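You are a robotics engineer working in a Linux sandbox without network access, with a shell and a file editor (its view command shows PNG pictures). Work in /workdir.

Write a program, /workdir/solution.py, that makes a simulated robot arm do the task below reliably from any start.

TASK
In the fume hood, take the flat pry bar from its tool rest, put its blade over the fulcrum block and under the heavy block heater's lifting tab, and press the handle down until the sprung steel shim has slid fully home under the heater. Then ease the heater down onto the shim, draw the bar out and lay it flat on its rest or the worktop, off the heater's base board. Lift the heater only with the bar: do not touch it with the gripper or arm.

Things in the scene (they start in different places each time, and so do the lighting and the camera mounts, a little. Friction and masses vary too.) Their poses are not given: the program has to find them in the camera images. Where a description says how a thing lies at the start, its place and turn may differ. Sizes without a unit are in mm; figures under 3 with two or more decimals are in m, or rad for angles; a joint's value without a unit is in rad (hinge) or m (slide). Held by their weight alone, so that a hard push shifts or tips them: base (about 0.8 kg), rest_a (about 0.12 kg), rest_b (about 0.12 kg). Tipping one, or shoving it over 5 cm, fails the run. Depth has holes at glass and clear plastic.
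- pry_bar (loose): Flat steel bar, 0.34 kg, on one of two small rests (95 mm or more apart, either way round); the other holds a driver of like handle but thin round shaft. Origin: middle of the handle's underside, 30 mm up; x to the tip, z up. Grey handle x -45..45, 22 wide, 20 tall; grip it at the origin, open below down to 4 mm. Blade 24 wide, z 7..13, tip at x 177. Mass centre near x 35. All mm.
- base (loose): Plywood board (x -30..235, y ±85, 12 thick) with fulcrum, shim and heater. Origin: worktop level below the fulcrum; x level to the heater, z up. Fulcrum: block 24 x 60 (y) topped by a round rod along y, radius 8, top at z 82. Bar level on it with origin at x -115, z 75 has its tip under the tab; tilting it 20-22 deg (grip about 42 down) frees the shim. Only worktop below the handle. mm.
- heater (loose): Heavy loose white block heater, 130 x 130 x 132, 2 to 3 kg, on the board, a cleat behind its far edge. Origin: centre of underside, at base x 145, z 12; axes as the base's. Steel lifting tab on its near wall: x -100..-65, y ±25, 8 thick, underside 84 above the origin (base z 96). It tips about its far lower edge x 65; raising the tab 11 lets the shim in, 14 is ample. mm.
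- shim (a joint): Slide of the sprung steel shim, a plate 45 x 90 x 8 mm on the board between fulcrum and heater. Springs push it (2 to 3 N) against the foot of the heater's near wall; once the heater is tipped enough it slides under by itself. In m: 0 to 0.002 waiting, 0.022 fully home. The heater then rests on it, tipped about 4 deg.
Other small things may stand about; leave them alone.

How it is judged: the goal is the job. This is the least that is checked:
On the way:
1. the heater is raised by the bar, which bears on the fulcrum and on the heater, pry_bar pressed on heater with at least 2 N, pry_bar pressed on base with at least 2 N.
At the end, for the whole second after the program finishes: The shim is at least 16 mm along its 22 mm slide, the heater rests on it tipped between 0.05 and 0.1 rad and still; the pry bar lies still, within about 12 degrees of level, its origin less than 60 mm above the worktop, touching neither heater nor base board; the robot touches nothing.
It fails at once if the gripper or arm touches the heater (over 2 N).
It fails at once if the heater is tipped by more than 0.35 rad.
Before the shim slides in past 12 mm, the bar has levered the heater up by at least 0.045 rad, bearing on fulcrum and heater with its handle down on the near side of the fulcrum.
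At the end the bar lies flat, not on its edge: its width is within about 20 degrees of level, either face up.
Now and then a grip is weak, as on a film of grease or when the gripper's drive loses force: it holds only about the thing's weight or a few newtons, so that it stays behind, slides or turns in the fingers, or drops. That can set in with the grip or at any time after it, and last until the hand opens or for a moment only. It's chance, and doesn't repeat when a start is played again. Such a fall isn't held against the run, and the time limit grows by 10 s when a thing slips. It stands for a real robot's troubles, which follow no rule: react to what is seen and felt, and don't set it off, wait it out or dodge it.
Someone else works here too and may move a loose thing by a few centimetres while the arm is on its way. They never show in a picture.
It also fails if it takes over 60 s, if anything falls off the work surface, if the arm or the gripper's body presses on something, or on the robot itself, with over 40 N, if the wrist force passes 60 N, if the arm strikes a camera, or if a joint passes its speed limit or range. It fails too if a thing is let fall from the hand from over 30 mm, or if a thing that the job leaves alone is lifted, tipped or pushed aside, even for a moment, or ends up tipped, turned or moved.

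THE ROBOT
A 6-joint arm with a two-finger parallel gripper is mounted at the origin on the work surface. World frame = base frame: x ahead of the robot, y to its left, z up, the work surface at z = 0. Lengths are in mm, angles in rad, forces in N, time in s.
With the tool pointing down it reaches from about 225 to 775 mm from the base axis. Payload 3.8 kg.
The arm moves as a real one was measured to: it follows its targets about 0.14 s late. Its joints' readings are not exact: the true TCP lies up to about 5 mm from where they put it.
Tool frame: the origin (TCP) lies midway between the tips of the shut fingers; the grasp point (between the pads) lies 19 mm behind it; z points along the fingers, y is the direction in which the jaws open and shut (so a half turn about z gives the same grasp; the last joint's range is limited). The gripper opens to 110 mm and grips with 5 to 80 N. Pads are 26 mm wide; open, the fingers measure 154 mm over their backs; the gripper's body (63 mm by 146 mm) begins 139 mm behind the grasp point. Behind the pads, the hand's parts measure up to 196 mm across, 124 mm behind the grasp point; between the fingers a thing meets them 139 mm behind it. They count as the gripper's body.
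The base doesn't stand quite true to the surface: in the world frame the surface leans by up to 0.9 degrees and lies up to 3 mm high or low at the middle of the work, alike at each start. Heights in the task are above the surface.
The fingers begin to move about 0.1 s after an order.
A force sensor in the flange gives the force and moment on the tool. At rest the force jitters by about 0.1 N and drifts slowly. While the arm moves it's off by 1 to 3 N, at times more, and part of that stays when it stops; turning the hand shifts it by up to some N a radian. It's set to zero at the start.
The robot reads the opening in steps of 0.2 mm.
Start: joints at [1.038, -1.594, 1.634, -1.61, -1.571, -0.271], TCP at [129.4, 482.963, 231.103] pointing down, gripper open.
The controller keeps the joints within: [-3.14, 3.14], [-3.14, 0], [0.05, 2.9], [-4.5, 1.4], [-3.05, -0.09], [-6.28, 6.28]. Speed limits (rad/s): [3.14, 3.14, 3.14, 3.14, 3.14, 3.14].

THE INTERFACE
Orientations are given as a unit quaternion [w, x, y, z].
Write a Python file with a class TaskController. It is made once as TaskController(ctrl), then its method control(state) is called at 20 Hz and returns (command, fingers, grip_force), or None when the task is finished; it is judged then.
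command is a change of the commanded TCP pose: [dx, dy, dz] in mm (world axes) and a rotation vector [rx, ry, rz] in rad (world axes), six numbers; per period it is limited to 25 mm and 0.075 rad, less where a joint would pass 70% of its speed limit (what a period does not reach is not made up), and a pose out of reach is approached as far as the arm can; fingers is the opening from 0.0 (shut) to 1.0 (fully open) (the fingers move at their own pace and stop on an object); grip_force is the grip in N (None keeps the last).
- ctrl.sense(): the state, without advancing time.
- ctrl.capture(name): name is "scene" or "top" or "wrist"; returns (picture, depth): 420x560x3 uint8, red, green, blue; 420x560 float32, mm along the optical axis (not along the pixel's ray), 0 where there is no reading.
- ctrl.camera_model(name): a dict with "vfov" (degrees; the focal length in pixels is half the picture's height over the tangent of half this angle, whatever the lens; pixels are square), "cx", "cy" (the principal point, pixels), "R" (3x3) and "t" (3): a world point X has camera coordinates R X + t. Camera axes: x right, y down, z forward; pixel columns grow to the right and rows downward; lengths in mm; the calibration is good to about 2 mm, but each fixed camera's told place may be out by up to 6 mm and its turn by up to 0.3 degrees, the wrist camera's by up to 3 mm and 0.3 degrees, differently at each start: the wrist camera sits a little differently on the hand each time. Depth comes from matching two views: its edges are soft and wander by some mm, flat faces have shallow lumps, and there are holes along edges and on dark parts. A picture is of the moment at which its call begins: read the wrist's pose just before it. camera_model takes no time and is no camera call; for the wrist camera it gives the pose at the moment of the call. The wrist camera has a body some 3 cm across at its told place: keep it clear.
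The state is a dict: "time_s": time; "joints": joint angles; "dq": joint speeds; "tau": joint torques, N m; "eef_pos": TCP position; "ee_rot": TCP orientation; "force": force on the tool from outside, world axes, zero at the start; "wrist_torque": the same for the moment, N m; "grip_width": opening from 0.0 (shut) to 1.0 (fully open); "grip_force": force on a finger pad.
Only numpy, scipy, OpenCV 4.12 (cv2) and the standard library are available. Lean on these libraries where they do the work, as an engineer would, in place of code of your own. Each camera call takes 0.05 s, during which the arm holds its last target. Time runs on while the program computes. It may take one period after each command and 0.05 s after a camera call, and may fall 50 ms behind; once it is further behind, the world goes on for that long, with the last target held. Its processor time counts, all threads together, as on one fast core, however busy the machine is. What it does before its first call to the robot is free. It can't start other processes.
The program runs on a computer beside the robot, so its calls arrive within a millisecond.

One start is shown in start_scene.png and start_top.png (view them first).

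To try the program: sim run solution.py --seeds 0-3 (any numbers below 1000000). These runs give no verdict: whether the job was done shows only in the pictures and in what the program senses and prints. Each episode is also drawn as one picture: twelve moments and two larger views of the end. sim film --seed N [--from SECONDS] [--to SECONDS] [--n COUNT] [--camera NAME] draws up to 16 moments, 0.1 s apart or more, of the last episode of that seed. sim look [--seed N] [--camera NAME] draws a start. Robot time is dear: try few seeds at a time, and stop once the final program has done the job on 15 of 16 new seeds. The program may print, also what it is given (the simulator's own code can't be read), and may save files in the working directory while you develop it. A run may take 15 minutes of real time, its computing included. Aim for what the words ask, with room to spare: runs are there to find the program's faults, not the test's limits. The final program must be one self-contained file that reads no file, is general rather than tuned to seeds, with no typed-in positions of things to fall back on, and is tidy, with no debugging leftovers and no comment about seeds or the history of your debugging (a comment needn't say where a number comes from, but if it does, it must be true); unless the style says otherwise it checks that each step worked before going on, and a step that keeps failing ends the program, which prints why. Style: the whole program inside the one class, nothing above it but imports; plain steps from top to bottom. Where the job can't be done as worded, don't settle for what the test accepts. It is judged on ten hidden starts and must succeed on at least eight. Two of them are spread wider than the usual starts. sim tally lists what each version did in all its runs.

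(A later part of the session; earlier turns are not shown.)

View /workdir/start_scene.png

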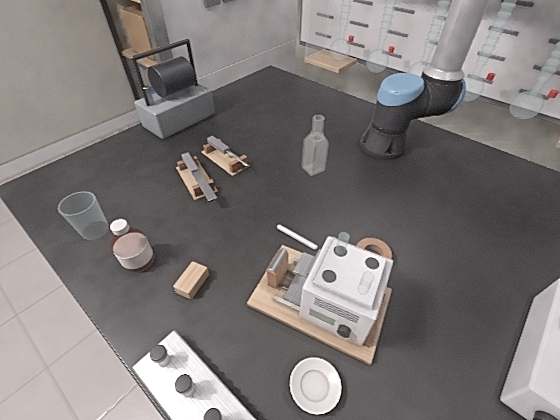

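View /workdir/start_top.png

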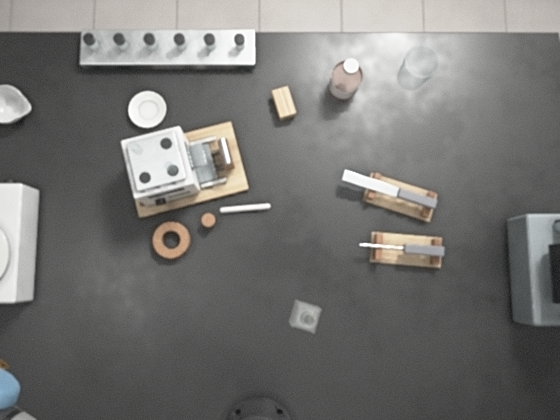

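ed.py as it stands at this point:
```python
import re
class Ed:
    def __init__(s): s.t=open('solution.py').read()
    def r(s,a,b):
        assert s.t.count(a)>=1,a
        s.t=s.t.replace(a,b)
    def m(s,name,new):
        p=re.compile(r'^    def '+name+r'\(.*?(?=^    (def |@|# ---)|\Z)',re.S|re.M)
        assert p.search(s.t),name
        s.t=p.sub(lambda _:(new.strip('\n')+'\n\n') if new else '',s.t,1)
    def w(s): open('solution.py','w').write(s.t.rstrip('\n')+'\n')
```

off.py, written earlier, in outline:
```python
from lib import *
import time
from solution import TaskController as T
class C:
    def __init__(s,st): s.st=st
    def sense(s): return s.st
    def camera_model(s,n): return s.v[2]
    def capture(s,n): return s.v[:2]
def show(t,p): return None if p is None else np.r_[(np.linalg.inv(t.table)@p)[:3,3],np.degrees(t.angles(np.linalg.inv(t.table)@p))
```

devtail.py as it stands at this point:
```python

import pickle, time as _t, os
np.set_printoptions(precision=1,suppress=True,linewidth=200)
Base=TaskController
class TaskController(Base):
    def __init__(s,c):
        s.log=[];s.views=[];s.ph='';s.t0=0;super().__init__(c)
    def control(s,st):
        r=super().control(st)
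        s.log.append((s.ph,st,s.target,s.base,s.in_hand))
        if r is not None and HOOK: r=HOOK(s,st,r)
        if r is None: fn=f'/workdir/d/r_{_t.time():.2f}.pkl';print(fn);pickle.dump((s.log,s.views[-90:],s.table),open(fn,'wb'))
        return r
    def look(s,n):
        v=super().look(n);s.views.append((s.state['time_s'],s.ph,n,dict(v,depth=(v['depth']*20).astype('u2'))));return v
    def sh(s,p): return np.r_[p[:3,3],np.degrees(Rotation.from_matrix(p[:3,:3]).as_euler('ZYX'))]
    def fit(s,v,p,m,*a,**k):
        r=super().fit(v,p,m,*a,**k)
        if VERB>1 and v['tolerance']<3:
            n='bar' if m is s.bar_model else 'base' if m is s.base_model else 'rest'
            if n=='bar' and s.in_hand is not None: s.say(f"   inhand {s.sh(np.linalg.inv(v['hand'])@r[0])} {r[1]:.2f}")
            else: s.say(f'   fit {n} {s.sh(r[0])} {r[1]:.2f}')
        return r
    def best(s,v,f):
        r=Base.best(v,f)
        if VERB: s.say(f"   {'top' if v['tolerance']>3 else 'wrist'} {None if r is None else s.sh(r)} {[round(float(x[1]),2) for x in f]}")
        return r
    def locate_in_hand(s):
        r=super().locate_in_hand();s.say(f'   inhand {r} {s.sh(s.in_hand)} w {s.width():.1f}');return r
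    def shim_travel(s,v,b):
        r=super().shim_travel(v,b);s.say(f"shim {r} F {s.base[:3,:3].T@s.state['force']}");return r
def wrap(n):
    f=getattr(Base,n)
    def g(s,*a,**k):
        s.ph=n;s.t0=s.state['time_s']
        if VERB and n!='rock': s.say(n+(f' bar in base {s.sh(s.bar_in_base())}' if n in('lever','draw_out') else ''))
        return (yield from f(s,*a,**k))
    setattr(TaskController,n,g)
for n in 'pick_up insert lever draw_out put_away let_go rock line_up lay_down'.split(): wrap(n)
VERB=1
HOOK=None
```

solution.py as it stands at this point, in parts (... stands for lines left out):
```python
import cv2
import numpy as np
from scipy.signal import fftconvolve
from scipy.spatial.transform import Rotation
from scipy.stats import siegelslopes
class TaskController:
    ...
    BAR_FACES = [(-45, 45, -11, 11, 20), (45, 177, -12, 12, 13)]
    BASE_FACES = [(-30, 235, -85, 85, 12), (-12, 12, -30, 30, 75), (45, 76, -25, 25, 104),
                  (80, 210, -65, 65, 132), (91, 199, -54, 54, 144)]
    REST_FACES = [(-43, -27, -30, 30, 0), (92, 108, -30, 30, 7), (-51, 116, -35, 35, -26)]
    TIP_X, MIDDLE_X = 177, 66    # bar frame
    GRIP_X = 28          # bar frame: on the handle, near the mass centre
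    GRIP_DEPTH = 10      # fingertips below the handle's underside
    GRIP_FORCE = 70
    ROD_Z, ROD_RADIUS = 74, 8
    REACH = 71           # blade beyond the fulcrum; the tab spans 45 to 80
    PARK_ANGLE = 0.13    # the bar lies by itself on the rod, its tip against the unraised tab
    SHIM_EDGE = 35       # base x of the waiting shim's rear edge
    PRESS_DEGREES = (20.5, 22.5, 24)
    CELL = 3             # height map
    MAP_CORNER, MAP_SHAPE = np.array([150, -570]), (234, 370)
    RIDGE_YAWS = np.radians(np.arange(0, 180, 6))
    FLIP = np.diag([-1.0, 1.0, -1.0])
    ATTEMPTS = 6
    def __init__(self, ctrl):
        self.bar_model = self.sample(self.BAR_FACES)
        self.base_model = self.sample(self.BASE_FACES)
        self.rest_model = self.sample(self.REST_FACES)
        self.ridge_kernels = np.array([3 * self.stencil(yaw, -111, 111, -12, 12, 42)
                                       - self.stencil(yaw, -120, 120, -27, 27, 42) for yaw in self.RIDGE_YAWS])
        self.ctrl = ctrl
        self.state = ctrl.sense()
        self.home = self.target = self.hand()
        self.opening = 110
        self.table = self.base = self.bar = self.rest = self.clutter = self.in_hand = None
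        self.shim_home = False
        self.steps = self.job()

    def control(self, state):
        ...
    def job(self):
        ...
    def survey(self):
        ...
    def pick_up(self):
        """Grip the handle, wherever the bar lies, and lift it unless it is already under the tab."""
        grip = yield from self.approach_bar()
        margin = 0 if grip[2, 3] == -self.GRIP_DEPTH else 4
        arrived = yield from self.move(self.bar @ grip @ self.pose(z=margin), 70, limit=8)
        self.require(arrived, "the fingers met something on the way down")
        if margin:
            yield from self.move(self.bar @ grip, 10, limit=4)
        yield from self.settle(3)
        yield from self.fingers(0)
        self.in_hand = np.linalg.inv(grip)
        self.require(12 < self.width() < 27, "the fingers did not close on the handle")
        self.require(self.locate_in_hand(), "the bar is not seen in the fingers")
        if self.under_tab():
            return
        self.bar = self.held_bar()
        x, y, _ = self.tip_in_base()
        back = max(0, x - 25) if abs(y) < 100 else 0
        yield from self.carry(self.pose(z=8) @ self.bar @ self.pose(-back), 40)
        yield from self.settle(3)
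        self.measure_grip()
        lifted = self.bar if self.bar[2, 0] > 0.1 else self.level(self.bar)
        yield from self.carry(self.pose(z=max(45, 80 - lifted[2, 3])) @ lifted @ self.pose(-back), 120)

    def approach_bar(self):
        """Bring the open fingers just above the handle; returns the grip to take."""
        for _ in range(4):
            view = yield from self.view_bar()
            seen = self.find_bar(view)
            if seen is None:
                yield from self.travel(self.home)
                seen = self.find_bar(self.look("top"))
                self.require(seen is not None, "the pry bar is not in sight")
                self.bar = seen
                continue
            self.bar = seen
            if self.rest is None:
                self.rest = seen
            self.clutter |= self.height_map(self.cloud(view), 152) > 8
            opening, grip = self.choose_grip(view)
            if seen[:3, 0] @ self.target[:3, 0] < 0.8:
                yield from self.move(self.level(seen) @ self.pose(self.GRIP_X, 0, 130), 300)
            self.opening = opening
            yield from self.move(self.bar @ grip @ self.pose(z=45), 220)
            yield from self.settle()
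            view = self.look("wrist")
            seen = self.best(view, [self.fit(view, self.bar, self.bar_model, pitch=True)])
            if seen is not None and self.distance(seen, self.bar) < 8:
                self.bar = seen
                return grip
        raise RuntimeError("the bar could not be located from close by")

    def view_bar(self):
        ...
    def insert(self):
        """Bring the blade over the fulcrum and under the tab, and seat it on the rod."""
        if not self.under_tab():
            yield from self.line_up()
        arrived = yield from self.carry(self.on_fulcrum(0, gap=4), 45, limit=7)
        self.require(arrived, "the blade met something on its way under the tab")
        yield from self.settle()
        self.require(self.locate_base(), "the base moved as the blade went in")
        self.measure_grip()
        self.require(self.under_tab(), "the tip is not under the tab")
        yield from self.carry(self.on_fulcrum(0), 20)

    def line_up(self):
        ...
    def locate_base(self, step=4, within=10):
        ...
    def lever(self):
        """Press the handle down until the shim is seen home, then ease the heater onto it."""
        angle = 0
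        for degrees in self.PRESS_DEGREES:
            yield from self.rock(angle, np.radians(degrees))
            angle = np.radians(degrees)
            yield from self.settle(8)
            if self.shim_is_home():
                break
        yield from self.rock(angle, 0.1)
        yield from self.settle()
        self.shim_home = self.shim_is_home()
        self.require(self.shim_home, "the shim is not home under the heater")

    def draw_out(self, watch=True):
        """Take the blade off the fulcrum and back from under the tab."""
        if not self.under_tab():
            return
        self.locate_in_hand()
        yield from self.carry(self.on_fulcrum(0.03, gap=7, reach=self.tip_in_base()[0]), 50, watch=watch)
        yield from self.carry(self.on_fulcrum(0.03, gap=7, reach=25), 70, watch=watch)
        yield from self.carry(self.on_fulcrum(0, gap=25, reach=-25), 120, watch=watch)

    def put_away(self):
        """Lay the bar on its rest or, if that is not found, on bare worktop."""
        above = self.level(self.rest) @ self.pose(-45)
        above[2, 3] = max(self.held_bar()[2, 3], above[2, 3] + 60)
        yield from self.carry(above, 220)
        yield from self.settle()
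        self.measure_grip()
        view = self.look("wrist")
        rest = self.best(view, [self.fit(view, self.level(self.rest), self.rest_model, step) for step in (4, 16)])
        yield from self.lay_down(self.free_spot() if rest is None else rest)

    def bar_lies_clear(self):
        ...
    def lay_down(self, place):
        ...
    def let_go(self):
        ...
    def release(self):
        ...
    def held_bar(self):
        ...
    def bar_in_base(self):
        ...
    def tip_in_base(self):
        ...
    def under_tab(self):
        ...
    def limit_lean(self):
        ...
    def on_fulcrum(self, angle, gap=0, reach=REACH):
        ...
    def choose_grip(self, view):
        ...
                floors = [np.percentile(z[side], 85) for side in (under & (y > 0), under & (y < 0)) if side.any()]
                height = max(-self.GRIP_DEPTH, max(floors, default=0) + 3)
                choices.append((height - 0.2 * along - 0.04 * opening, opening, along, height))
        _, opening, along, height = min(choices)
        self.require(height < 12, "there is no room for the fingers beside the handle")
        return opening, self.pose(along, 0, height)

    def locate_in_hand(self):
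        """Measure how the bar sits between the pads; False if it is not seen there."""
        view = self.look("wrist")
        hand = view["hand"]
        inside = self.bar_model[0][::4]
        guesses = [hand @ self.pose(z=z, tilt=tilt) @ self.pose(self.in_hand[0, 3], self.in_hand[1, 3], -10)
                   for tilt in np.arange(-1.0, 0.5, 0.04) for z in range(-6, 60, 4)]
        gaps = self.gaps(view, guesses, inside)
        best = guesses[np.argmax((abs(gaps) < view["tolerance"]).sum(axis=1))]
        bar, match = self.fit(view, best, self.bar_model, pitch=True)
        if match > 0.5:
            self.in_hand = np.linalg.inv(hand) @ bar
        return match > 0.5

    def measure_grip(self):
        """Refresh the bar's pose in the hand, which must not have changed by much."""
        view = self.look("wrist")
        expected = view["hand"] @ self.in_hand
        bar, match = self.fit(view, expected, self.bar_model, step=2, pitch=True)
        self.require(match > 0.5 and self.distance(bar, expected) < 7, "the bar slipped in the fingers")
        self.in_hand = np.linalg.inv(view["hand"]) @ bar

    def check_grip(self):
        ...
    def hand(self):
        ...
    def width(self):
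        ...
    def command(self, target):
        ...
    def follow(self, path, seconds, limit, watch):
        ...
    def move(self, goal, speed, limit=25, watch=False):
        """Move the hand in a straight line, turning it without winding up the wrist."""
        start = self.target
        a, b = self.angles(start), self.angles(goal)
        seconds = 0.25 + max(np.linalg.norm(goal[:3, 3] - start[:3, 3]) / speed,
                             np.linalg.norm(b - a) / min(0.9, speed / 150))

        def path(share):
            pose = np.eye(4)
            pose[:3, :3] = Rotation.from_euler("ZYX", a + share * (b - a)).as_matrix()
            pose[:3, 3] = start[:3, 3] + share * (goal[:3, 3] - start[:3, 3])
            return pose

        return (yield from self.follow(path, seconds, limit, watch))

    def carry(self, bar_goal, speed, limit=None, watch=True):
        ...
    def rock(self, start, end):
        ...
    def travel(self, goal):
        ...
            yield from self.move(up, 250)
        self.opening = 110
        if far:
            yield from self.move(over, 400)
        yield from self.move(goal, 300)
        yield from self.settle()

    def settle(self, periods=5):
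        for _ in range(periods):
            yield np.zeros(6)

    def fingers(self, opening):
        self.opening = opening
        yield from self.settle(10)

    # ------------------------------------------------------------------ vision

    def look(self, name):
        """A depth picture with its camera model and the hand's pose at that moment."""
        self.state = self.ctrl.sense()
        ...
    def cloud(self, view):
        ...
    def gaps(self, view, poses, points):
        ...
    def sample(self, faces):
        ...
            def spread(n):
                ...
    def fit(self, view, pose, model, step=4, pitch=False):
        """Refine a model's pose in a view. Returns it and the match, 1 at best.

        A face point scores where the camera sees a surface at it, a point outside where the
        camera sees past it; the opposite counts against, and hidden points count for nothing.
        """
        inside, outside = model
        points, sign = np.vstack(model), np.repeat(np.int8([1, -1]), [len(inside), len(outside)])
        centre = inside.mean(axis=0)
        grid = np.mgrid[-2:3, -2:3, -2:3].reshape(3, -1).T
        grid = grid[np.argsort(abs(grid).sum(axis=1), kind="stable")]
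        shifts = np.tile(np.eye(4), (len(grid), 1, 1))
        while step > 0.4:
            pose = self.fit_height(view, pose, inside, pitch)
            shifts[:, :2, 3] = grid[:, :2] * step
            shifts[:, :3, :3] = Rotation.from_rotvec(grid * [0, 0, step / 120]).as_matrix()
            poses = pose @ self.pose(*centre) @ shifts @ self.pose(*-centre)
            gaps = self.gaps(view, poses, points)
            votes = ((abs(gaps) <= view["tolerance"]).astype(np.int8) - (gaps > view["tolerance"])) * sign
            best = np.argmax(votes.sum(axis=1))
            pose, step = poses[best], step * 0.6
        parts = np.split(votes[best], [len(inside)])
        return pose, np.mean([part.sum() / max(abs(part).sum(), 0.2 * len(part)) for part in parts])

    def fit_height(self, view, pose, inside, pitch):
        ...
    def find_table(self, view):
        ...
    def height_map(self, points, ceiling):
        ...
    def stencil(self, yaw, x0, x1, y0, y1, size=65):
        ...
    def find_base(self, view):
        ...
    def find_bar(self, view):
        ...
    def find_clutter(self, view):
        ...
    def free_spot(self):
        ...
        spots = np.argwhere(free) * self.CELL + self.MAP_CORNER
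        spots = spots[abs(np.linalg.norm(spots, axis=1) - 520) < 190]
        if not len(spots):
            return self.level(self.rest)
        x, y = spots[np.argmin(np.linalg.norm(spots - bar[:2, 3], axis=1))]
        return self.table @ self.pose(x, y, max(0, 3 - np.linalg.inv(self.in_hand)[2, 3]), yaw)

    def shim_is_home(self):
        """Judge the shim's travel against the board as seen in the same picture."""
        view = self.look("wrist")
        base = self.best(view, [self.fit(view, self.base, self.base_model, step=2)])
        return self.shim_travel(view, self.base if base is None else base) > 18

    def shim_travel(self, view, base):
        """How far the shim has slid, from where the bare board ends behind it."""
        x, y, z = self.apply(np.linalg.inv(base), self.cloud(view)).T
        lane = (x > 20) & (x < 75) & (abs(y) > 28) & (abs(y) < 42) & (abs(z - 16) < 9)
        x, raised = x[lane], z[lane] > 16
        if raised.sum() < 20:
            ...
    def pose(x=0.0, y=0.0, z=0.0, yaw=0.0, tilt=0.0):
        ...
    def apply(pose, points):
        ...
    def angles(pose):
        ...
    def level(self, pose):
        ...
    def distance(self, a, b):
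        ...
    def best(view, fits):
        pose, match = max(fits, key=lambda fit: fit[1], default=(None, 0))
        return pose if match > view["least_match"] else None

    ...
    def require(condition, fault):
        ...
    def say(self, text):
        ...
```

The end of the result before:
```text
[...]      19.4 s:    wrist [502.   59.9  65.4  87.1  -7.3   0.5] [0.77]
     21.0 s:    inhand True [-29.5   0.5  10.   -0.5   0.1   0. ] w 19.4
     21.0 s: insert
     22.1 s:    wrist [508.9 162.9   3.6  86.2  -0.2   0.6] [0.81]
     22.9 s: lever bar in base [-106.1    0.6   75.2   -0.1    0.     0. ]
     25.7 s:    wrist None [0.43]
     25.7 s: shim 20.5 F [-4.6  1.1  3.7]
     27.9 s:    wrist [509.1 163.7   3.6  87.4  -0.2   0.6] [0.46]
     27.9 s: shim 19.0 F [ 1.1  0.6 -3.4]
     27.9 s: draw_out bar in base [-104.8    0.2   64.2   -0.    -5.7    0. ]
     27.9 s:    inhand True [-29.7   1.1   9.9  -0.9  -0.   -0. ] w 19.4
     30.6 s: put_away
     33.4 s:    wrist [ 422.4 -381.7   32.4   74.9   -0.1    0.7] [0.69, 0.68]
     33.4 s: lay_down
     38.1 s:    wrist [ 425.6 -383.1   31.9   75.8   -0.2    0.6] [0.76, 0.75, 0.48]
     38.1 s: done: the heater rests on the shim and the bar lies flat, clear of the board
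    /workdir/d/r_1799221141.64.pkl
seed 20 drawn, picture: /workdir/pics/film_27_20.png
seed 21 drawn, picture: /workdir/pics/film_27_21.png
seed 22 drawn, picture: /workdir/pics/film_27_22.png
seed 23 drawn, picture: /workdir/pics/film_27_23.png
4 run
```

```bash
cd /workdir; python3 - <<'E'
from ed import *
e=Ed()
e.m('shim_is_home','''
    def shim_is_home(self):
        return self.shim_edge() - self.shim_start > 18
''')
e.m('shim_travel','''
    def shim_edge(self):
        """The base x of the shim's rear edge, where the bare board ends; 0 if it is not seen."""
        x, y, z = self.apply(np.linalg.inv(self.base), self.cloud(self.look("wrist"))).T
        lanes = (x > 20) & (x < 75) & (abs(y) > 28) & (abs(y) < 42) & (abs(z - 16) < 9)
        x, raised = x[lanes], z[lanes] > 16
        if raised.sum() < 20:
            return 0
        edges = np.arange(25, 70, 0.5)
        return edges[np.argmax([np.sum((x > edge) == raised) for edge in edges])]
''')
e.r("        self.shim_home = False\n","        self.shim_start, self.shim_home = self.SHIM_EDGE, False\n")
e.r('''"the tip is not under the tab")
''','''"the tip is not under the tab")
        edge = self.shim_edge()
        self.shim_start = edge if abs(edge - self.SHIM_EDGE) < 4 else self.SHIM_EDGE
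''')
e.r('''            if self.rest is None:
                self.rest = seen
''','')
e.r('''        grip = yield from self.approach_bar()
''','''        grip = yield from self.approach_bar()
        if self.rest is None:
            self.rest = self.bar
''')
e.r('''        yield from self.lay_down(self.free_spot() if rest is None else rest)
''','''        found = rest is not None and self.distance(rest, self.rest) < 65
        yield from self.lay_down(rest if found else self.free_spot())
''')
e.r('''        return pose, np.mean([part.sum() / max(abs(part).sum(), 0.2 * len(part)) for part in parts])
''','''        match = np.mean([part.sum() / max(abs(part).sum(), 0.2 * len(part)) for part in parts])
        return pose, match, votes[best].mean()
''')
e.r("Returns it and the match, 1 at best.","Returns it, the match and the score.")
e.r('''and hidden points count for nothing.
''','''and hidden points count for nothing.
        The score is the mean over all points, the match that over the points in sight.
''')
e.r('''        pose, match = max(fits, key=lambda fit: fit[1], default=(None, 0))
''','''        """The pose of the best-scoring fit; None if even that is a poor match."""
        pose, match, _ = max(fits, key=lambda fit: fit[2], default=(None, 0, 0))
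''')
e.m('locate_in_hand','''
    def locate_in_hand(self):
        """Measure how the bar sits between the pads, however it has turned; False if it is not there."""
        view = self.look("wrist")
        centred = self.pose(*self.in_hand[:2, 3], -10)
        guesses = [view["hand"] @ self.pose(z=z, tilt=tilt) @ centred
                   for tilt in np.arange(-1.0, 0.5, 0.04) for z in range(-6, 60, 4)]
        hits = (abs(self.gaps(view, guesses, self.bar_model[0][::4])) < view["tolerance"]).sum(axis=1)
        bar = self.best(view, [self.fit(view, guesses[np.argmax(hits)], self.bar_model, pitch=True)])
        if bar is not None:
            self.in_hand = np.linalg.inv(view["hand"]) @ bar
        return bar is not None
''')
e.r('''        bar, match = self.fit(view, expected, self.bar_model, step=2, pitch=True)
        self.require(match > 0.5 and self''','''        bar = self.best(view, [self.fit(view, expected, self.bar_model, step=2, pitch=True)])
        self.require(bar is not None and self''')
e.w()
t=open('devtail.py').read().replace("def shim_travel(s,v,b):\n        r=super().shim_travel(v,b)","def shim_edge(s):\n        r=super().shim_edge()").replace("[round(float(x[1]),2) for x in f]","[round(float(x[2]),2) for x in f]")
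open('devtail.py','w').write(t)
E
cat > t2.py <<'E'
from off import *
for f in sorted(glob.glob('d/r_*')):
    log,views,table=pickle.load(open(f,'rb'));t=T(C(log[0][1]));t.table=table
    v=views[-1][3];v=dict(v,depth=(v['depth']/20).astype('f4'))
    t.best=lambda v,f:print(np.array([x[1:] for x in f]).T.ravel());t.find_bar(v)
for f in sorted(glob.glob('d/p_*')):
    D=pickle.load(open(f,'rb'));c=C(D['st']);t=T(c);c.v=D['top'];t.best=lambda v,f:(print(np.array([x[1:] for x in f]).T.ravel()),T.best(v,f))[1];t.survey()
E
python3 t2.py; sed -n 1,330p solution.py
```

```text
[0.73 0.39 0.64 0.31]
[0.71 0.49 0.61 0.41]
[0.7  0.41 0.62 0.33]
[0.74 0.54 0.64 0.38]
[0.79 0.6  0.73 0.46]
[0.77 0.58 0.68 0.44]
[0.73 0.59 0.67 0.49]
[0.73 0.51 0.65 0.42]
[0.74 0.56 0.66 0.45]
[0.75 0.49 0.67 0.39]
[0.3  0.26 0.48 0.29 0.16 0.14 0.36 0.17]
[0.5  0.42 0.48 0.38]
[0.31 0.27 0.49 0.3  0.15 0.14 0.36 0.18]
[0.44 0.46 0.4  0.41]
[0.26 0.54 0.26 0.3  0.12 0.4  0.14 0.15]
[0.48 0.47 0.43 0.43]
import cv2
import numpy as np
from scipy.signal import fftconvolve
from scipy.spatial.transform import Rotation
from scipy.stats import siegelslopes


class TaskController:
    """Lever the block heater onto its shim with the pry bar, then put the bar away.

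    Poses are 4x4 matrices, lengths mm. The hand frame has its origin at the TCP, x towards
    the wrist camera's side, y along the jaws and z back up the fingers, so that its axes are
    those of a bar held as planned. Steps are generators that yield one command a period and
    raise RuntimeError when their check fails.
    """

    # Upward faces (x0, x1, y0, y1, z) of each thing, in its own frame.
    BAR_FACES = [(-45, 45, -11, 11, 20), (45, 177, -12, 12, 13)]
    BASE_FACES = [(-30, 235, -85, 85, 12), (-12, 12, -30, 30, 75), (45, 76, -25, 25, 104),
                  (80, 210, -65, 65, 132), (91, 199, -54, 54, 144)]
    REST_FACES = [(-43, -27, -30, 30, 0), (92, 108, -30, 30, 7), (-51, 116, -35, 35, -26)]

    TIP_X, MIDDLE_X = 177, 66    # bar frame
    GRIP_X = 28          # bar frame: on the handle, near the mass centre
    GRIP_DEPTH = 10      # fingertips below the handle's underside
    GRIP_FORCE = 70
    ROD_Z, ROD_RADIUS = 74, 8
    REACH = 71           # blade beyond the fulcrum; the tab spans 45 to 80
    PARK_ANGLE = 0.13    # the bar lies by itself on the rod, its tip against the unraised tab
    SHIM_EDGE = 35       # base x of the waiting shim's rear edge
    PRESS_DEGREES = (20.5, 22.5, 24)
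    CELL = 3             # height map
    MAP_CORNER, MAP_SHAPE = np.array([150, -570]), (234, 370)
    RIDGE_YAWS = np.radians(np.arange(0, 180, 6))
    FLIP = np.diag([-1.0, 1.0, -1.0])
    ATTEMPTS = 6

    def __init__(self, ctrl):
        self.bar_model = self.sample(self.BAR_FACES)
        self.base_model = self.sample(self.BASE_FACES)
        self.rest_model = self.sample(self.REST_FACES)
        self.ridge_kernels = np.array([3 * self.stencil(yaw, -111, 111, -12, 12, 42)
                                       - self.stencil(yaw, -120, 120, -27, 27, 42) for yaw in self.RIDGE_YAWS])
        self.ctrl = ctrl
        self.state = ctrl.sense()
        self.home = self.target = self.hand()
        self.opening = 110
        self.table = self.base = self.bar = self.rest = self.clutter = self.in_hand = None
        self.shim_start, self.shim_home = self.SHIM_EDGE, False
        self.steps = self.job()

    def control(self, state):
        self.state = state
        command = next(self.steps, None)
        return None if command is None else (command, self.opening / 110, self.GRIP_FORCE)

    # ------------------------------------------------------------------ the job

    def job(self):
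        for _ in range(self.ATTEMPTS):
            try:
                if self.base is None or self.bar is None:
                    self.survey()
                yield from self.pick_up()
                if not self.shim_home:
                    yield from self.insert()
                    yield from self.lever()
                yield from self.draw_out()
                yield from self.put_away()
            except RuntimeError as fault:
                self.say(fault)
                yield from self.let_go()
            if self.shim_home and (yield from self.bar_lies_clear()):
                self.say("done: the heater rests on the shim and the bar lies flat, clear of the board")
                return
        self.say(f"giving up after {self.ATTEMPTS} attempts, for the reason above")

    def survey(self):
        """Find the worktop, the base and the bar in the top camera."""
        view = self.look("top")
        self.table = self.find_table(view)
        self.clutter = self.find_clutter(view)
        self.base, self.bar = self.find_base(view), self.find_bar(view)
        self.require(self.base is not None, "the heater and its board are not in sight")
        self.require(self.bar is not None, "the pry bar is not in sight")

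    def pick_up(self):
        """Grip the handle, wherever the bar lies, and lift it unless it is already under the tab."""
        grip = yield from self.approach_bar()
        if self.rest is None:
            self.rest = self.bar
        margin = 0 if grip[2, 3] == -self.GRIP_DEPTH else 4
        arrived = yield from self.move(self.bar @ grip @ self.pose(z=margin), 70, limit=8)
        self.require(arrived, "the fingers met something on the way down")
        if margin:
            yield from self.move(self.bar @ grip, 10, limit=4)
        yield from self.settle(3)
        yield from self.fingers(0)
        self.in_hand = np.linalg.inv(grip)
        self.require(12 < self.width() < 27, "the fingers did not close on the handle")
        self.require(self.locate_in_hand(), "the bar is not seen in the fingers")
        if self.under_tab():
            return
        self.bar = self.held_bar()
        x, y, _ = self.tip_in_base()
        back = max(0, x - 25) if abs(y) < 100 else 0
        yield from self.carry(self.pose(z=8) @ self.bar @ self.pose(-back), 40)
        yield from self.settle(3)
        self.measure_grip()
        lifted = self.bar if self.bar[2, 0] > 0.1 else self.level(self.bar)
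        yield from self.carry(self.pose(z=max(45, 80 - lifted[2, 3])) @ lifted @ self.pose(-back), 120)

    def approach_bar(self):
        """Bring the open fingers just above the handle; returns the grip to take."""
        for _ in range(4):
            view = yield from self.view_bar()
            seen = self.find_bar(view)
            if seen is None:
                yield from self.travel(self.home)
                seen = self.find_bar(self.look("top"))
                self.require(seen is not None, "the pry bar is not in sight")
                self.bar = seen
                continue
            self.bar = seen
            self.clutter |= self.height_map(self.cloud(view), 152) > 8
            opening, grip = self.choose_grip(view)
            if seen[:3, 0] @ self.target[:3, 0] < 0.8:
                yield from self.move(self.level(seen) @ self.pose(self.GRIP_X, 0, 130), 300)
            self.opening = opening
            yield from self.move(self.bar @ grip @ self.pose(z=45), 220)
            yield from self.settle()
            view = self.look("wrist")
            seen = self.best(view, [self.fit(view, self.bar, self.bar_model, pitch=True)])
            if seen is not None and self.distance(seen, self.bar) < 8:
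                self.bar = seen
                return grip
        raise RuntimeError("the bar could not be located from close by")

    def view_bar(self):
        """Take a wrist picture from above where the bar was last known, whichever end is which."""
        middle = self.level(self.bar @ self.pose(self.MIDDLE_X))
        if middle[:3, 0] @ self.target[:3, 0] < -0.3:
            middle = middle @ self.pose(yaw=np.pi)
        viewpoint = middle @ self.pose(-20, 0, 130)
        viewpoint[2, 3] = max(viewpoint[2, 3], 165)
        yield from self.travel(viewpoint)
        view = self.look("wrist")
        heights = self.apply(np.linalg.inv(self.table), self.cloud(view)[::20])[:, 2]
        self.table = self.table @ self.pose(z=np.median(heights[abs(heights) < 10]))
        return view

    def insert(self):
        """Bring the blade over the fulcrum and under the tab, and seat it on the rod."""
        if not self.under_tab():
            yield from self.line_up()
        arrived = yield from self.carry(self.on_fulcrum(0, gap=4), 45, limit=7)
        self.require(arrived, "the blade met something on its way under the tab")
        yield from self.settle()
        self.require(self.locate_base(), "the base moved as the blade went in")
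        self.measure_grip()
        self.require(self.under_tab(), "the tip is not under the tab")
        edge = self.shim_edge()
        self.shim_start = edge if abs(edge - self.SHIM_EDGE) < 4 else self.SHIM_EDGE
        yield from self.carry(self.on_fulcrum(0), 20)

    def line_up(self):
        """Locate the base with the wrist camera and hold the blade level before the tab."""
        for _ in range(3):
            seen = self.find_base(self.look("top"))
            if seen is not None and self.distance(seen, self.base) < 90:
                self.base = seen
            yield from self.carry(self.base @ self.pose(-160, 0, 100, tilt=0.3), 220)
            yield from self.settle()
            self.measure_grip()
            if not self.locate_base(step=12, within=80):
                continue
            yield from self.carry(self.on_fulcrum(0, gap=5, reach=28), 100)
            yield from self.settle()
            if self.locate_base():
                self.measure_grip()
                return
        raise RuntimeError("the base could not be located")

    def locate_base(self, step=4, within=10):
        """Refine the base's pose with the wrist camera; False if it is not about where it was."""
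        view = self.look("wrist")
        seen = self.best(view, [self.fit(view, self.base, self.base_model, step)])
        if seen is None or self.distance(seen, self.base) > within:
            return False
        self.base = seen
        return True

    def lever(self):
        """Press the handle down until the shim is seen home, then ease the heater onto it."""
        angle = 0
        for degrees in self.PRESS_DEGREES:
            yield from self.rock(angle, np.radians(degrees))
            angle = np.radians(degrees)
            yield from self.settle(8)
            if self.shim_is_home():
                break
        yield from self.rock(angle, 0.1)
        yield from self.settle()
        self.shim_home = self.shim_is_home()
        self.require(self.shim_home, "the shim is not home under the heater")

    def draw_out(self, watch=True):
        """Take the blade off the fulcrum and back from under the tab."""
        if not self.under_tab():
            return
        self.locate_in_hand()
        yield from self.carry(self.on_fulcrum(0.03, gap=7, reach=self.tip_in_base()[0]), 50, watch=watch)
        yield from self.carry(self.on_fulcrum(0.03, gap=7, reach=25), 70, watch=watch)
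        yield from self.carry(self.on_fulcrum(0, gap=25, reach=-25), 120, watch=watch)

    def put_away(self):
        """Lay the bar on its rest or, if that is not found, on bare worktop."""
        above = self.level(self.rest) @ self.pose(-45)
        above[2, 3] = max(self.held_bar()[2, 3], above[2, 3] + 60)
        yield from self.carry(above, 220)
        yield from self.settle()
        self.measure_grip()
        view = self.look("wrist")
        rest = self.best(view, [self.fit(view, self.level(self.rest), self.rest_model, step) for step in (4, 16)])
        found = rest is not None and self.distance(rest, self.rest) < 65
        yield from self.lay_down(rest if found else self.free_spot())

    def bar_lies_clear(self):
        """Lift the hand away and see that the bar lies flat and low, off the board."""
        seen = self.find_bar((yield from self.view_bar()))
        if seen is not None:
            self.bar = seen
            bar = np.linalg.inv(self.base) @ seen
            x, y, _ = self.apply(bar, np.vstack(self.bar_model)).T
            if bar[2, 2] > 0.99 and bar[2, 3] < 45 and not np.any((x > -30) & (x < 235) & (abs(y) < 85)):
                return True
        self.say("the bar is not seen lying flat and clear of the board")
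        return False

    def lay_down(self, place):
        """Lower the bar over the place until something bears it, and open the hand."""
        over = place.copy()
        over[2, 3] = self.held_bar()[2, 3]
        if np.linalg.norm(over[:2, 3] - self.held_bar()[:2, 3]) > 10:
            yield from self.carry(over, 200, watch=False)
        hanging = self.width() > 10 and self.distance(self.held_bar(), place) > 3
        if hanging and over[2, 3] > place[2, 3] + 10:
            hanging = yield from self.carry(place @ self.pose(z=6), 90, limit=8, watch=False)
            yield from self.settle(4)
        if hanging and self.width() > 10:
            yield from self.carry(place @ self.pose(z=-3), 10, limit=3, watch=False)
            yield from self.settle(3)
        yield from self.release()

    def let_go(self):
        """After a failed step: get the bar supported, if it is still held, and open the hand."""
        yield from self.settle(3)
        if self.in_hand is None:
            return
        if not self.locate_in_hand():
            yield from self.settle(6)
        if self.width() > 10 and self.under_tab():
            over_rod = np.linalg.solve(self.bar_in_base(), [0, 0, self.ROD_Z, 1])[0]
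            reach = self.TIP_X - over_rod - self.ROD_RADIUS * self.PARK_ANGLE
            yield from self.carry(self.on_fulcrum(self.PARK_ANGLE, reach=reach), 30, watch=False)
            yield from self.settle()
            self.shim_home = self.shim_is_home()
            if not self.shim_home:
                yield from self.release()
                return
            yield from self.draw_out(watch=False)
            self.locate_in_hand()
        if self.width() < 10:
            yield from self.release()
        elif np.linalg.norm(self.held_bar()[:2, 3] - self.bar[:2, 3]) < 25 and not self.shim_home:
            yield from self.lay_down(self.bar)
        else:
            self.limit_lean()
            yield from self.lay_down(self.free_spot())

    def release(self):
        self.bar, self.in_hand = self.held_bar(), None
        yield from self.fingers(42)

    # ------------------------------------------------------------------ the bar in the hand

    def held_bar(self):
        return self.hand() @ self.in_hand

    def bar_in_base(self):
        return np.linalg.inv(self.base) @ self.held_bar()

    def tip_in_base(self):
        return (self.bar_in_base() @ [self.TIP_X, 0, 10, 1])[:3]

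    def under_tab(self):
        x, y, z = self.tip_in_base()
        return 50 < x < 90 and abs(y) < 25 and 70 < z < 118

    def limit_lean(self):
        """Leave it to the worktop, not the hand, to level a bar that hangs steeply."""
        tilt = np.arcsin(self.in_hand[2, 0])
        self.in_hand = self.pose(z=19, tilt=np.clip(tilt, -0.35, 0.35) - tilt) @ self.pose(z=-19) @ self.in_hand

    def on_fulcrum(self, angle, gap=0, reach=REACH):
        """The bar's pose when rolled handle-down on the rod by the angle, the gap above it."""
        back = self.TIP_X - reach - self.ROD_RADIUS * angle
        return (self.base @ self.pose(z=self.ROD_Z, tilt=angle)
                @ self.pose(-back, 0, self.ROD_RADIUS - 7 + gap))

    def choose_grip(self, view):
        """The opening, and the hand's pose in the bar frame, that best suit what lies beside the handle."""
        x, y, z = self.apply(np.linalg.inv(self.bar), self.cloud(view)).T
        choices = []
        for opening in (54, 38):
            lanes = (abs(y) > 19) & (abs(y) < opening / 2 + 8) & (z < 70)
            for along in range(self.GRIP_X, -10, -8):
                under = lanes & (abs(x - along) < 15)
                floors = [np.percentile(z[side], 85) for side in (under & (y > 0), under & (y < 0)) if side.any()]
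                height = max(-self.GRIP_DEPTH, max(floors, default=0) + 3)
                choices.append((height - 0.2 * along - 0.04 * opening, opening, along, height))
        _, opening, along, height = min(choices)
        self.require(height < 12, "there is no room for the fingers beside the handle")
        return opening, self.pose(along, 0, height)

    def locate_in_hand(self):
        """Measure how the bar sits between the pads, however it has turned; False if it is not there."""
        view = self.look("wrist")
        centred = self.pose(*self.in_hand[:2, 3], -10)
        guesses = [view["hand"] @ self.pose(z=z, tilt=tilt) @ centred
```

```bash
cd /workdir; python3 - <<'E'
from ed import *
e=Ed()
e.m('let_go','''
    def let_go(self):
        """After a failed step: get the bar supported, if it is still held, and open the hand."""
        yield from self.settle(3)
        if self.in_hand is None:
            return
        if not self.locate_in_hand():
            yield from self.settle(6)
        if self.under_tab():
            if self.holding():
                over_rod = np.linalg.solve(self.bar_in_base(), [0, 0, self.ROD_Z, 1])[0]
                reach = self.TIP_X - over_rod - self.ROD_RADIUS * self.PARK_ANGLE
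                yield from self.carry(self.on_fulcrum(self.PARK_ANGLE, reach=reach), 30, watch=False)
                yield from self.settle()
            self.shim_home = self.shim_home or self.shim_is_home()
            # Under a raised tab the bar would slide off the rod if it were left there.
            if self.shim_home and self.holding():
                yield from self.draw_out(watch=False)
                self.locate_in_hand()
        if self.under_tab() or not self.holding():
            yield from self.release()
        elif np.linalg.norm(self.held_bar()[:2, 3] - self.bar[:2, 3]) < 25 and not self.shim_home:
            yield from self.lay_down(self.bar)
        else:
            self.limit_lean()
            yield from self.lay_down(self.free_spot())
''')
e.r("self.width() > 10","self.holding()")
e.r('''self.require(12 < self.width() < 27,''','''self.require(self.holding(),''')
e.m('width','''
    def holding(self):
        """Whether the fingers stand about the handle's width apart."""
        return 10 < self.state["grip_width"] * 110 < 28
''')
e.m('settle','''
    def settle(self, periods=5):
        """Hold still. If the arm has stopped short of its target, plan on from where it is."""
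        for _ in range(periods):
            yield np.zeros(6)
        if np.abs(self.state["dq"]).max() < 0.015 and self.distance(self.hand(), self.target) > 3:
            self.target = self.hand()
''')
e.r('''        """Move the hand in a straight line, turning it without winding up the wrist."""
        start = self.target
''','''        """Move the hand in a line, bent only to keep off the arm's own base."""
        start = self.target
        nearest = min(330, np.linalg.norm(start[:2, 3]), np.linalg.norm(goal[:2, 3]))
''')
e.r('''            return pose

        return (yield''','''            pose[:2, 3] *= max(1, nearest / np.linalg.norm(pose[:2, 3]))
            return pose

        return (yield''')
e.r('''    TIP_X, MIDDLE_X = 177, 66    # bar frame
    GRIP_X = 28          # bar frame: on the handle, near the mass centre
''','''    TIP_X = 177          # bar frame
    MIDDLE_X = 66        # bar frame: half way along
    GRIP_X = 28          # bar frame: on the handle, near the mass centre
''')
e.r("    CELL = 3             # height map\n","    CELL = 3             # height maps: cell size, and the part of the worktop they cover\n")
e.r("    FLIP = np.diag([-1.0, 1.0, -1.0])","    FLIP = np.diag([-1.0, 1.0, -1.0])    # tool frame to hand frame")
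e.w()
E
sed -n 330,720p solution.py; sim run solution.py --seeds 100-107
```

```text
        centred = self.pose(*self.in_hand[:2, 3], -10)
        guesses = [view["hand"] @ self.pose(z=z, tilt=tilt) @ centred
                   for tilt in np.arange(-1.0, 0.5, 0.04) for z in range(-6, 60, 4)]
        hits = (abs(self.gaps(view, guesses, self.bar_model[0][::4])) < view["tolerance"]).sum(axis=1)
        bar = self.best(view, [self.fit(view, guesses[np.argmax(hits)], self.bar_model, pitch=True)])
        if bar is not None:
            self.in_hand = np.linalg.inv(view["hand"]) @ bar
        return bar is not None

    def measure_grip(self):
        """Refresh the bar's pose in the hand, which must not have changed by much."""
        view = self.look("wrist")
        expected = view["hand"] @ self.in_hand
        bar = self.best(view, [self.fit(view, expected, self.bar_model, step=2, pitch=True)])
        self.require(bar is not None and self.distance(bar, expected) < 7, "the bar slipped in the fingers")
        self.in_hand = np.linalg.inv(view["hand"]) @ bar

    def check_grip(self):
        """A quick look to see that the blade is still where the hand should be holding it."""
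        view = self.look("wrist")
        blade = np.array([(x, y, 13) for x in range(55, 115, 4) for y in (-5, 0, 5)])
        gaps = self.gaps(view, view["hand"] @ self.in_hand, blade)
        self.require(np.mean(abs(gaps) < 5) > 0.5, "the bar slipped in the fingers")

    # ------------------------------------------------------------------ motion

    def hand(self):
        hand = np.eye(4)
        hand[:3, :3] = Rotation.from_quat(self.state["ee_rot"], scalar_first=True).as_matrix() @ self.FLIP
        hand[:3, 3] = self.state["eef_pos"]
        return hand

    def holding(self):
        """Whether the fingers stand about the handle's width apart."""
        return 10 < self.state["grip_width"] * 110 < 28

    def command(self, target):
        turn = Rotation.from_matrix(target[:3, :3] @ self.target[:3, :3].T).as_rotvec()
        shift = target[:3, 3] - self.target[:3, 3]
        self.target = target
        return np.r_[shift, turn]

    def follow(self, path, seconds, limit, watch):
        """Run along path(0..1); stop and return False if the force changes by the limit."""
        force = np.array(self.state["force"])
        periods = max(int(np.ceil(seconds * 20)), 4)
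        ramp = np.minimum(np.minimum(np.arange(periods), np.arange(periods)[::-1]) + 1, 6)
        for k, share in enumerate(np.cumsum(ramp) / ramp.sum()):
            yield self.command(path(share))
            if np.linalg.norm(self.state["force"] - force) > limit:
                yield self.command(self.hand())
                return False
            if watch:
                self.require(self.holding(), "the bar dropped out of the fingers")
                if k % 5 == 4:
                    self.check_grip()
        return True

    def move(self, goal, speed, limit=25, watch=False):
        """Move the hand in a line, bent only to keep off the arm's own base."""
        start = self.target
        nearest = min(330, np.linalg.norm(start[:2, 3]), np.linalg.norm(goal[:2, 3]))
        a, b = self.angles(start), self.angles(goal)
        seconds = 0.25 + max(np.linalg.norm(goal[:3, 3] - start[:3, 3]) / speed,
                             np.linalg.norm(b - a) / min(0.9, speed / 150))

        def path(share):
            pose = np.eye(4)
            pose[:3, :3] = Rotation.from_euler("ZYX", a + share * (b - a)).as_matrix()
            pose[:3, 3] = start[:3, 3] + share * (goal[:3, 3] - start[:3, 3])
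            pose[:2, 3] *= max(1, nearest / np.linalg.norm(pose[:2, 3]))
            return pose

        return (yield from self.follow(path, seconds, limit, watch))

    def carry(self, bar_goal, speed, limit=None, watch=True):
        """Move the held bar to a pose. Without a limit of its own, any contact is a fault."""
        goal = bar_goal @ np.linalg.inv(self.in_hand)
        arrived = yield from self.move(goal, speed, limit or 20, watch)
        self.require(arrived or limit or not watch, "the bar ran into something")
        return arrived

    def rock(self, start, end):
        """Roll the bar on the fulcrum from one angle to another."""
        grip = np.linalg.inv(self.in_hand)
        arrived = yield from self.follow(lambda share: self.on_fulcrum(start + share * (end - start)) @ grip,
                                         0.25 + abs(end - start) / 0.2, 35, True)
        self.require(arrived, "the lever took too much force")

    def travel(self, goal):
        """Take the empty hand to a viewpoint: up, across above everything, and down."""
        far = np.linalg.norm(goal[:2, 3] - self.target[:2, 3]) > 100
        height = max(goal[2, 3], 250 if far else 0)
        up, over = self.target.copy(), goal.copy()
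        up[2, 3] = over[2, 3] = height
        if height > self.target[2, 3] + 25:
            yield from self.move(up, 250)
        self.opening = 110
        if far:
            yield from self.move(over, 400)
        yield from self.move(goal, 300)
        yield from self.settle()

    def settle(self, periods=5):
        """Hold still. If the arm has stopped short of its target, plan on from where it is."""
        for _ in range(periods):
            yield np.zeros(6)
        if np.abs(self.state["dq"]).max() < 0.015 and self.distance(self.hand(), self.target) > 3:
            self.target = self.hand()

    def fingers(self, opening):
        self.opening = opening
        yield from self.settle(10)

    # ------------------------------------------------------------------ vision

    def look(self, name):
        """A depth picture with its camera model and the hand's pose at that moment."""
        self.state = self.ctrl.sense()
        view = dict(self.ctrl.camera_model(name), hand=self.hand())
        depth = cv2.medianBlur(self.ctrl.capture(name)[1], 3)
        focal = len(depth) / 2 / np.tan(np.radians(view["vfov"]) / 2)
        lens = np.array([[focal, 0, view["cx"]], [0, focal, view["cy"]], [0, 0, 1]])
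        view.update(depth=depth, projection=lens @ np.c_[view["R"], view["t"]], eye=-view["R"].T @ view["t"])
        view["tolerance"], view["least_match"] = (2.5, 0.45) if name == "wrist" else (6, 0.32)
        return view

    def cloud(self, view):
        """The world points of a view, worked out once."""
        if "cloud" not in view:
            v, u = np.nonzero(view["depth"])
            depth = view["depth"][v, u]
            rays = np.linalg.inv(view["projection"][:, :3]) @ np.array([u * depth, v * depth, depth])
            view["cloud"] = rays.T + view["eye"]
        return view["cloud"]

    def gaps(self, view, poses, points):
        """How far behind each point, in each pose, the camera sees a surface; NaN if it sees none."""
        matrices = (view["projection"] @ np.reshape(poses, (-1, 4, 4))).transpose(1, 0, 2).astype(np.float32)
        u, v, z = matrices @ np.c_[points, np.ones(len(points))].T.astype(np.float32)
        depth = cv2.remap(view["depth"], u / z, v / z, cv2.INTER_NEAREST)
        return np.where(depth > 0, depth - z, np.nan)

    def sample(self, faces):
        """Points on the faces, and points level with them just outside their edges."""
        rng = np.random.default_rng(0)
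        inside, outside = [], []
        for x0, x1, y0, y1, z in faces:
            def spread(n):
                return rng.uniform([x0, y0, z], [x1, y1, z], (n, 3))
            inside.append(spread(60))
            for axis, edge, out in ((0, x0, -1), (0, x1, 1), (1, y0, -1), (1, y1, 1)):
                for points, sign in ((inside, -out), (outside, out)):
                    points.append(spread(24))
                    points[-1][:, axis] = edge + sign * np.linspace(0.2, 5, 24)
        return np.vstack(inside), np.vstack(outside)

    def fit(self, view, pose, model, step=4, pitch=False):
        """Refine a model's pose in a view. Returns it, the match and the score.

        A face point scores where the camera sees a surface at it, a point outside where the
        camera sees past it; the opposite counts against, and hidden points count for nothing.
        The score is the mean over all points, the match that over the points in sight.
        """
        inside, outside = model
        points, sign = np.vstack(model), np.repeat(np.int8([1, -1]), [len(inside), len(outside)])
        centre = inside.mean(axis=0)
        grid = np.mgrid[-2:3, -2:3, -2:3].reshape(3, -1).T
        grid = grid[np.argsort(abs(grid).sum(axis=1), kind="stable")]
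        shifts = np.tile(np.eye(4), (len(grid), 1, 1))
        while step > 0.4:
            pose = self.fit_height(view, pose, inside, pitch)
            shifts[:, :2, 3] = grid[:, :2] * step
            shifts[:, :3, :3] = Rotation.from_rotvec(grid * [0, 0, step / 120]).as_matrix()
            poses = pose @ self.pose(*centre) @ shifts @ self.pose(*-centre)
            gaps = self.gaps(view, poses, points)
            votes = ((abs(gaps) <= view["tolerance"]).astype(np.int8) - (gaps > view["tolerance"])) * sign
            best = np.argmax(votes.sum(axis=1))
            pose, step = poses[best], step * 0.6
        parts = np.split(votes[best], [len(inside)])
        match = np.mean([part.sum() / max(abs(part).sum(), 0.2 * len(part)) for part in parts])
        return pose, match, votes[best].mean()

    def fit_height(self, view, pose, inside, pitch):
        """Shift a pose along its z, and tilt it if asked, onto the surface that is seen."""
        rays = self.apply(pose, inside) - view["eye"]
        rise = self.gaps(view, pose, inside)[0] * (rays @ pose[:3, 2]) / (rays @ view["R"][2])
        offset = slope = 0
        for gate in (12, 5, 2.5):
            near = abs(rise - offset - slope * inside[:, 0]) < gate
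            if near.sum() < 20:
                break
            if pitch and gate < 12:
                slope = np.polyfit(inside[near, 0], rise[near], 1)[0]
            offset = np.median(rise[near] - slope * inside[near, 0])
        return pose @ self.pose(z=offset, tilt=np.arctan(slope))

    def find_table(self, view):
        """The frame whose xy plane is the worktop."""
        points = self.cloud(view)[::7]
        plane = np.zeros(3)
        design = np.c_[points[:, :2], np.ones(len(points))]
        for gate in (20, 8, 5, 4):
            near = abs(design @ plane - points[:, 2]) < gate
            plane = np.linalg.lstsq(design[near], points[near, 2], rcond=None)[0]
        table = self.pose(z=plane[2])
        table[:3, :3] = Rotation.from_rotvec([plane[1], -plane[0], 0]).as_matrix()
        return table

    def height_map(self, points, ceiling):
        """Heights above the worktop on a grid, x down the rows, up to a ceiling."""
        x, y, z = self.apply(np.linalg.inv(self.table), points).T
        row, column = (np.rint((a - corner) / self.CELL).astype(int) for a, corner in zip((x, y), self.MAP_CORNER))
        rows, columns = self.MAP_SHAPE
        keep = (row >= 0) & (row < rows) & (column >= 0) & (column < columns) & (z < ceiling)
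        heights = np.zeros(rows * columns, np.float32)
        np.maximum.at(heights, (row * columns + column)[keep], z[keep].astype(np.float32))
        return cv2.morphologyEx(heights.reshape(rows, columns), cv2.MORPH_CLOSE, np.ones((3, 3), np.uint8))

    def stencil(self, yaw, x0, x1, y0, y1, size=65):
        """A rectangle turned by yaw, as a kernel for the height map."""
        x, y = np.mgrid[-size:size + 1, -size:size + 1] * self.CELL
        along, across = x * np.cos(yaw) + y * np.sin(yaw), y * np.cos(yaw) - x * np.sin(yaw)
        return ((along >= x0) & (along <= x1) & (across >= y0) & (across <= y1)).astype(np.float32)

    def find_base(self, view):
        """The base's pose, from the heater's square top; None if it is not seen."""
        heights = self.height_map(self.cloud(view), 170)
        contours, _ = cv2.findContours((heights > 122).astype(np.uint8), cv2.RETR_EXTERNAL,
                                       cv2.CHAIN_APPROX_SIMPLE)
        fits = []
        for contour in contours:
            centre, sides, degrees = cv2.minAreaRect(contour)
            if not all(105 < side * self.CELL < 160 for side in sides):
                continue
            x, y = self.MAP_CORNER + np.array(centre[::-1]) * self.CELL
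            for quarter in range(4):
                heater = self.table @ self.pose(x, y, yaw=np.radians(90 * quarter - degrees))
                fits.append(self.fit(view, heater @ self.pose(-145), self.base_model))
        return self.best(view, fits)

    def find_bar(self, view):
        """The bar's pose, from the best long ridge of the height map; None if it is not seen."""
        heights = self.height_map(self.cloud(view), 152)
        relief = cv2.morphologyEx(heights, cv2.MORPH_TOPHAT, cv2.getStructuringElement(cv2.MORPH_ELLIPSE, (17, 17)))
        ridges = (relief > np.maximum(7, 0.55 * cv2.dilate(relief, np.ones((5, 5))))).astype(np.float32)
        scores = fftconvolve(np.pad(ridges, 30)[None], self.ridge_kernels, "valid", axes=(1, 2))
        turn, *cell = np.unravel_index(np.argmax(scores), scores.shape)
        ridge_yaw, middle = self.RIDGE_YAWS[turn], np.array(cell) + 42 - 30
        fits = [] if self.bar is None else [self.fit(view, self.bar, self.bar_model, pitch=True)]
        along = np.arange(-30, 160, self.CELL)
        for yaw in (ridge_yaw, ridge_yaw + np.pi):
            axis = np.array([np.cos(yaw), np.sin(yaw)]) / self.CELL
            origin = middle - self.MIDDLE_X * axis
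            cells = np.rint(origin + np.outer(along, axis)).astype(int).clip(0, np.array(self.MAP_SHAPE) - 1)
            slope, z = siegelslopes(heights[tuple(cells.T)] - np.where(along < 45, 20, 13), along)
            guess = self.pose(*(self.MAP_CORNER + origin * self.CELL), z, yaw, np.arctan(slope))
            fits.append(self.fit(view, self.table @ guess, self.bar_model, step=6, pitch=True))
        return self.best(view, fits)

    def find_clutter(self, view):
        """Map of where the worktop is not bare, with a margin round tall things and glass (holes)."""
        points = self.cloud(view)
        heights = self.height_map(points, 400)
        unseen = self.height_map(points + [0, 0, 20], 400) == 0
        tall = cv2.medianBlur((unseen | (heights > 110)).astype(np.uint8), 7)
        margin = cv2.dilate(tall, cv2.getStructuringElement(cv2.MORPH_ELLIPSE, (31, 31)))
        return (margin | cv2.medianBlur((heights > 7).astype(np.uint8), 3)) > 0

    def free_spot(self):
        """The nearest pose on bare worktop for the held bar, with the fingertips just down."""
        bar = np.linalg.inv(self.table) @ self.held_bar()
        yaw = self.angles(bar)[0]
        clutter = self.clutter.astype(np.uint8)
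        board = self.apply(np.linalg.inv(self.table) @ self.base,
                           np.array([(-35, -90, 0), (240, -90, 0), (240, 90, 0), (-35, 90, 0)]))
        cv2.fillConvexPoly(clutter, ((board[:, :2] - self.MAP_CORNER) / self.CELL)[:, ::-1].astype(np.int32), 1)
        footprint = np.maximum(self.stencil(yaw, -60, 192, -26, 26), self.stencil(yaw, -15, 60, -55, 55))
        free = cv2.filter2D(clutter.astype(np.float32), -1, footprint) < 0.5
        spots = np.argwhere(free) * self.CELL + self.MAP_CORNER
        spots = spots[abs(np.linalg.norm(spots, axis=1) - 520) < 190]
        if not len(spots):
            return self.level(self.rest)
        x, y = spots[np.argmin(np.linalg.norm(spots - bar[:2, 3], axis=1))]
        return self.table @ self.pose(x, y, max(0, 3 - np.linalg.inv(self.in_hand)[2, 3]), yaw)

    def shim_is_home(self):
        return self.shim_edge() - self.shim_start > 18

    def shim_edge(self):
        """The base x of the shim's rear edge, where the bare board ends; 0 if it is not seen."""
        x, y, z = self.apply(np.linalg.inv(self.base), self.cloud(self.look("wrist"))).T
        lanes = (x > 20) & (x < 75) & (abs(y) > 28) & (abs(y) < 42) & (abs(z - 16) < 9)
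        x, raised = x[lanes], z[lanes] > 16
        if raised.sum() < 20:
            return 0
        edges = np.arange(25, 70, 0.5)
        return edges[np.argmax([np.sum((x > edge) == raised) for edge in edges])]

    # ------------------------------------------------------------------ small helpers

    @staticmethod
    def pose(x=0.0, y=0.0, z=0.0, yaw=0.0, tilt=0.0):
        """A pose turned by yaw about z, its x axis then raised by tilt."""
        cy, sy, ct, st = np.cos(yaw), np.sin(yaw), np.cos(tilt), np.sin(tilt)
        return np.array([[cy * ct, -sy, -cy * st, x], [sy * ct, cy, -sy * st, y], [st, 0, ct, z], [0, 0, 0, 1]])

    @staticmethod
    def apply(pose, points):
        return (pose[:3, :3] @ points.T + pose[:3, 3:]).T

    @staticmethod
    def angles(pose):
        """Yaw, pitch and roll, the yaw in the turn that keeps the last joint in its range."""
        angles = Rotation.from_matrix(pose[:3, :3]).as_euler("ZYX")
        angles[0] = (angles[0] + np.pi / 2) % (2 * np.pi) - np.pi / 2
        return angles

    def level(self, pose):
        """The same place and heading, parallel to the worktop."""
        local = np.linalg.inv(self.table) @ pose
        return self.table @ self.pose(*local[:3, 3], yaw=self.angles(local)[0])

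    def distance(self, a, b):
        """How far two poses put the first 100 mm of their x axis apart."""
        ends = np.array([(0, 0, 0), (100, 0, 0)])
        return np.linalg.norm(self.apply(a, ends) - self.apply(b, ends), axis=1).max()

    @staticmethod
    def best(view, fits):
        """The pose of the best-scoring fit; None if even that is a poor match."""
        pose, match, _ = max(fits, key=lambda fit: fit[2], default=(None, 0, 0))
        return pose if match > view["least_match"] else None

    @staticmethod
    def require(condition, fault):
        if not condition:
            raise RuntimeError(fault)

    def say(self, text):
        print(f"{self.state['time_s']:5.1f} s: {text}")
seed 100: ran (30.38 s, 0.68 s of it while the program computed)
  peaks (forces smoothed over 0.04 s; joint_speed as a share of its limit): {'wrist_N': 9.08, 'joint_speed': 0.39}
  printed:
     28.9 s: done: the heater rests on the shim and the bar lies flat, clear of the board
seed 101: ran (48.06 s, 0.81 s of it while the program computed)
  peaks (forces smoothed over 0.04 s; joint_speed as a share of its limit): {'wrist_N': 8.48, 'joint_speed': 0.4}
  printed:
     19.0 s: the shim is not home under the heater
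     46.6 s: done: the heater rests on the shim and the bar lies flat, clear of the board
seed 102: ran (28.53 s, 0.68 s of it while the program computed)
  peaks (forces smoothed over 0.04 s; joint_speed as a share of its limit): {'wrist_N': 14.4, 'joint_speed': 0.43}
  printed:
     27.1 s: done: the heater rests on the shim and the bar lies flat, clear of the board
seed 103: ran (31.02 s, 0.72 s of it while the program computed)
  peaks (forces smoothed over 0.04 s; joint_speed as a share of its limit): {'wrist_N': 11.01, 'joint_speed': 0.38}
  printed:
     29.6 s: done: the heater rests on the shim and the bar lies flat, clear of the board
seed 104: ran (27.92 s, 0.27 s of it while the program computed)
  peaks (forces smoothed over 0.04 s; joint_speed as a share of its limit): {'wrist_N': 6.27, 'joint_speed': 0.36}
  printed:
     26.6 s: done: the heater rests on the shim and the bar lies flat, clear of the board
seed 105: ran (28.39 s, 0.39 s of it while the program computed)
  peaks (forces smoothed over 0.04 s; joint_speed as a share of its limit): {'wrist_N': 9.73, 'joint_speed': 0.51}
  printed:
     27.0 s: done: the heater rests on the shim and the bar lies flat, clear of the board
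seed 106: ran (31.95 s, 0.45 s of it while the program computed)
  peaks (forces smoothed over 0.04 s; joint_speed as a share of its limit): {'wrist_N': 7.81, 'joint_speed': 0.36}
  printed:
     30.5 s: done: the heater rests on the shim and the bar lies flat, clear of the board
seed 107: ran (29.49 s, 0.44 s of it while the program computed)
  peaks (forces smoothed over 0.04 s; joint_speed as a share of its limit): {'wrist_N': 7.44, 'joint_speed': 0.4}
  printed:
     28.0 s: done: the heater rests on the shim and the bar lies flat, clear of the board
seed 100 drawn, picture: /workdir/pics/film_35_100.png
seed 101 drawn, picture: /workdir/pics/film_35_101.png
seed 102 drawn, picture: /workdir/pics/film_35_102.png
seed 103 drawn, picture: /workdir/pics/film_35_103.png
seed 104 drawn, picture: /workdir/pics/film_35_104.png
seed 105 drawn, picture: /workdir/pics/film_35_105.png
seed 106 drawn, picture: /workdir/pics/film_35_106.png
seed 107 drawn, picture: /workdir/pics/film_35_107.png
8 run
```

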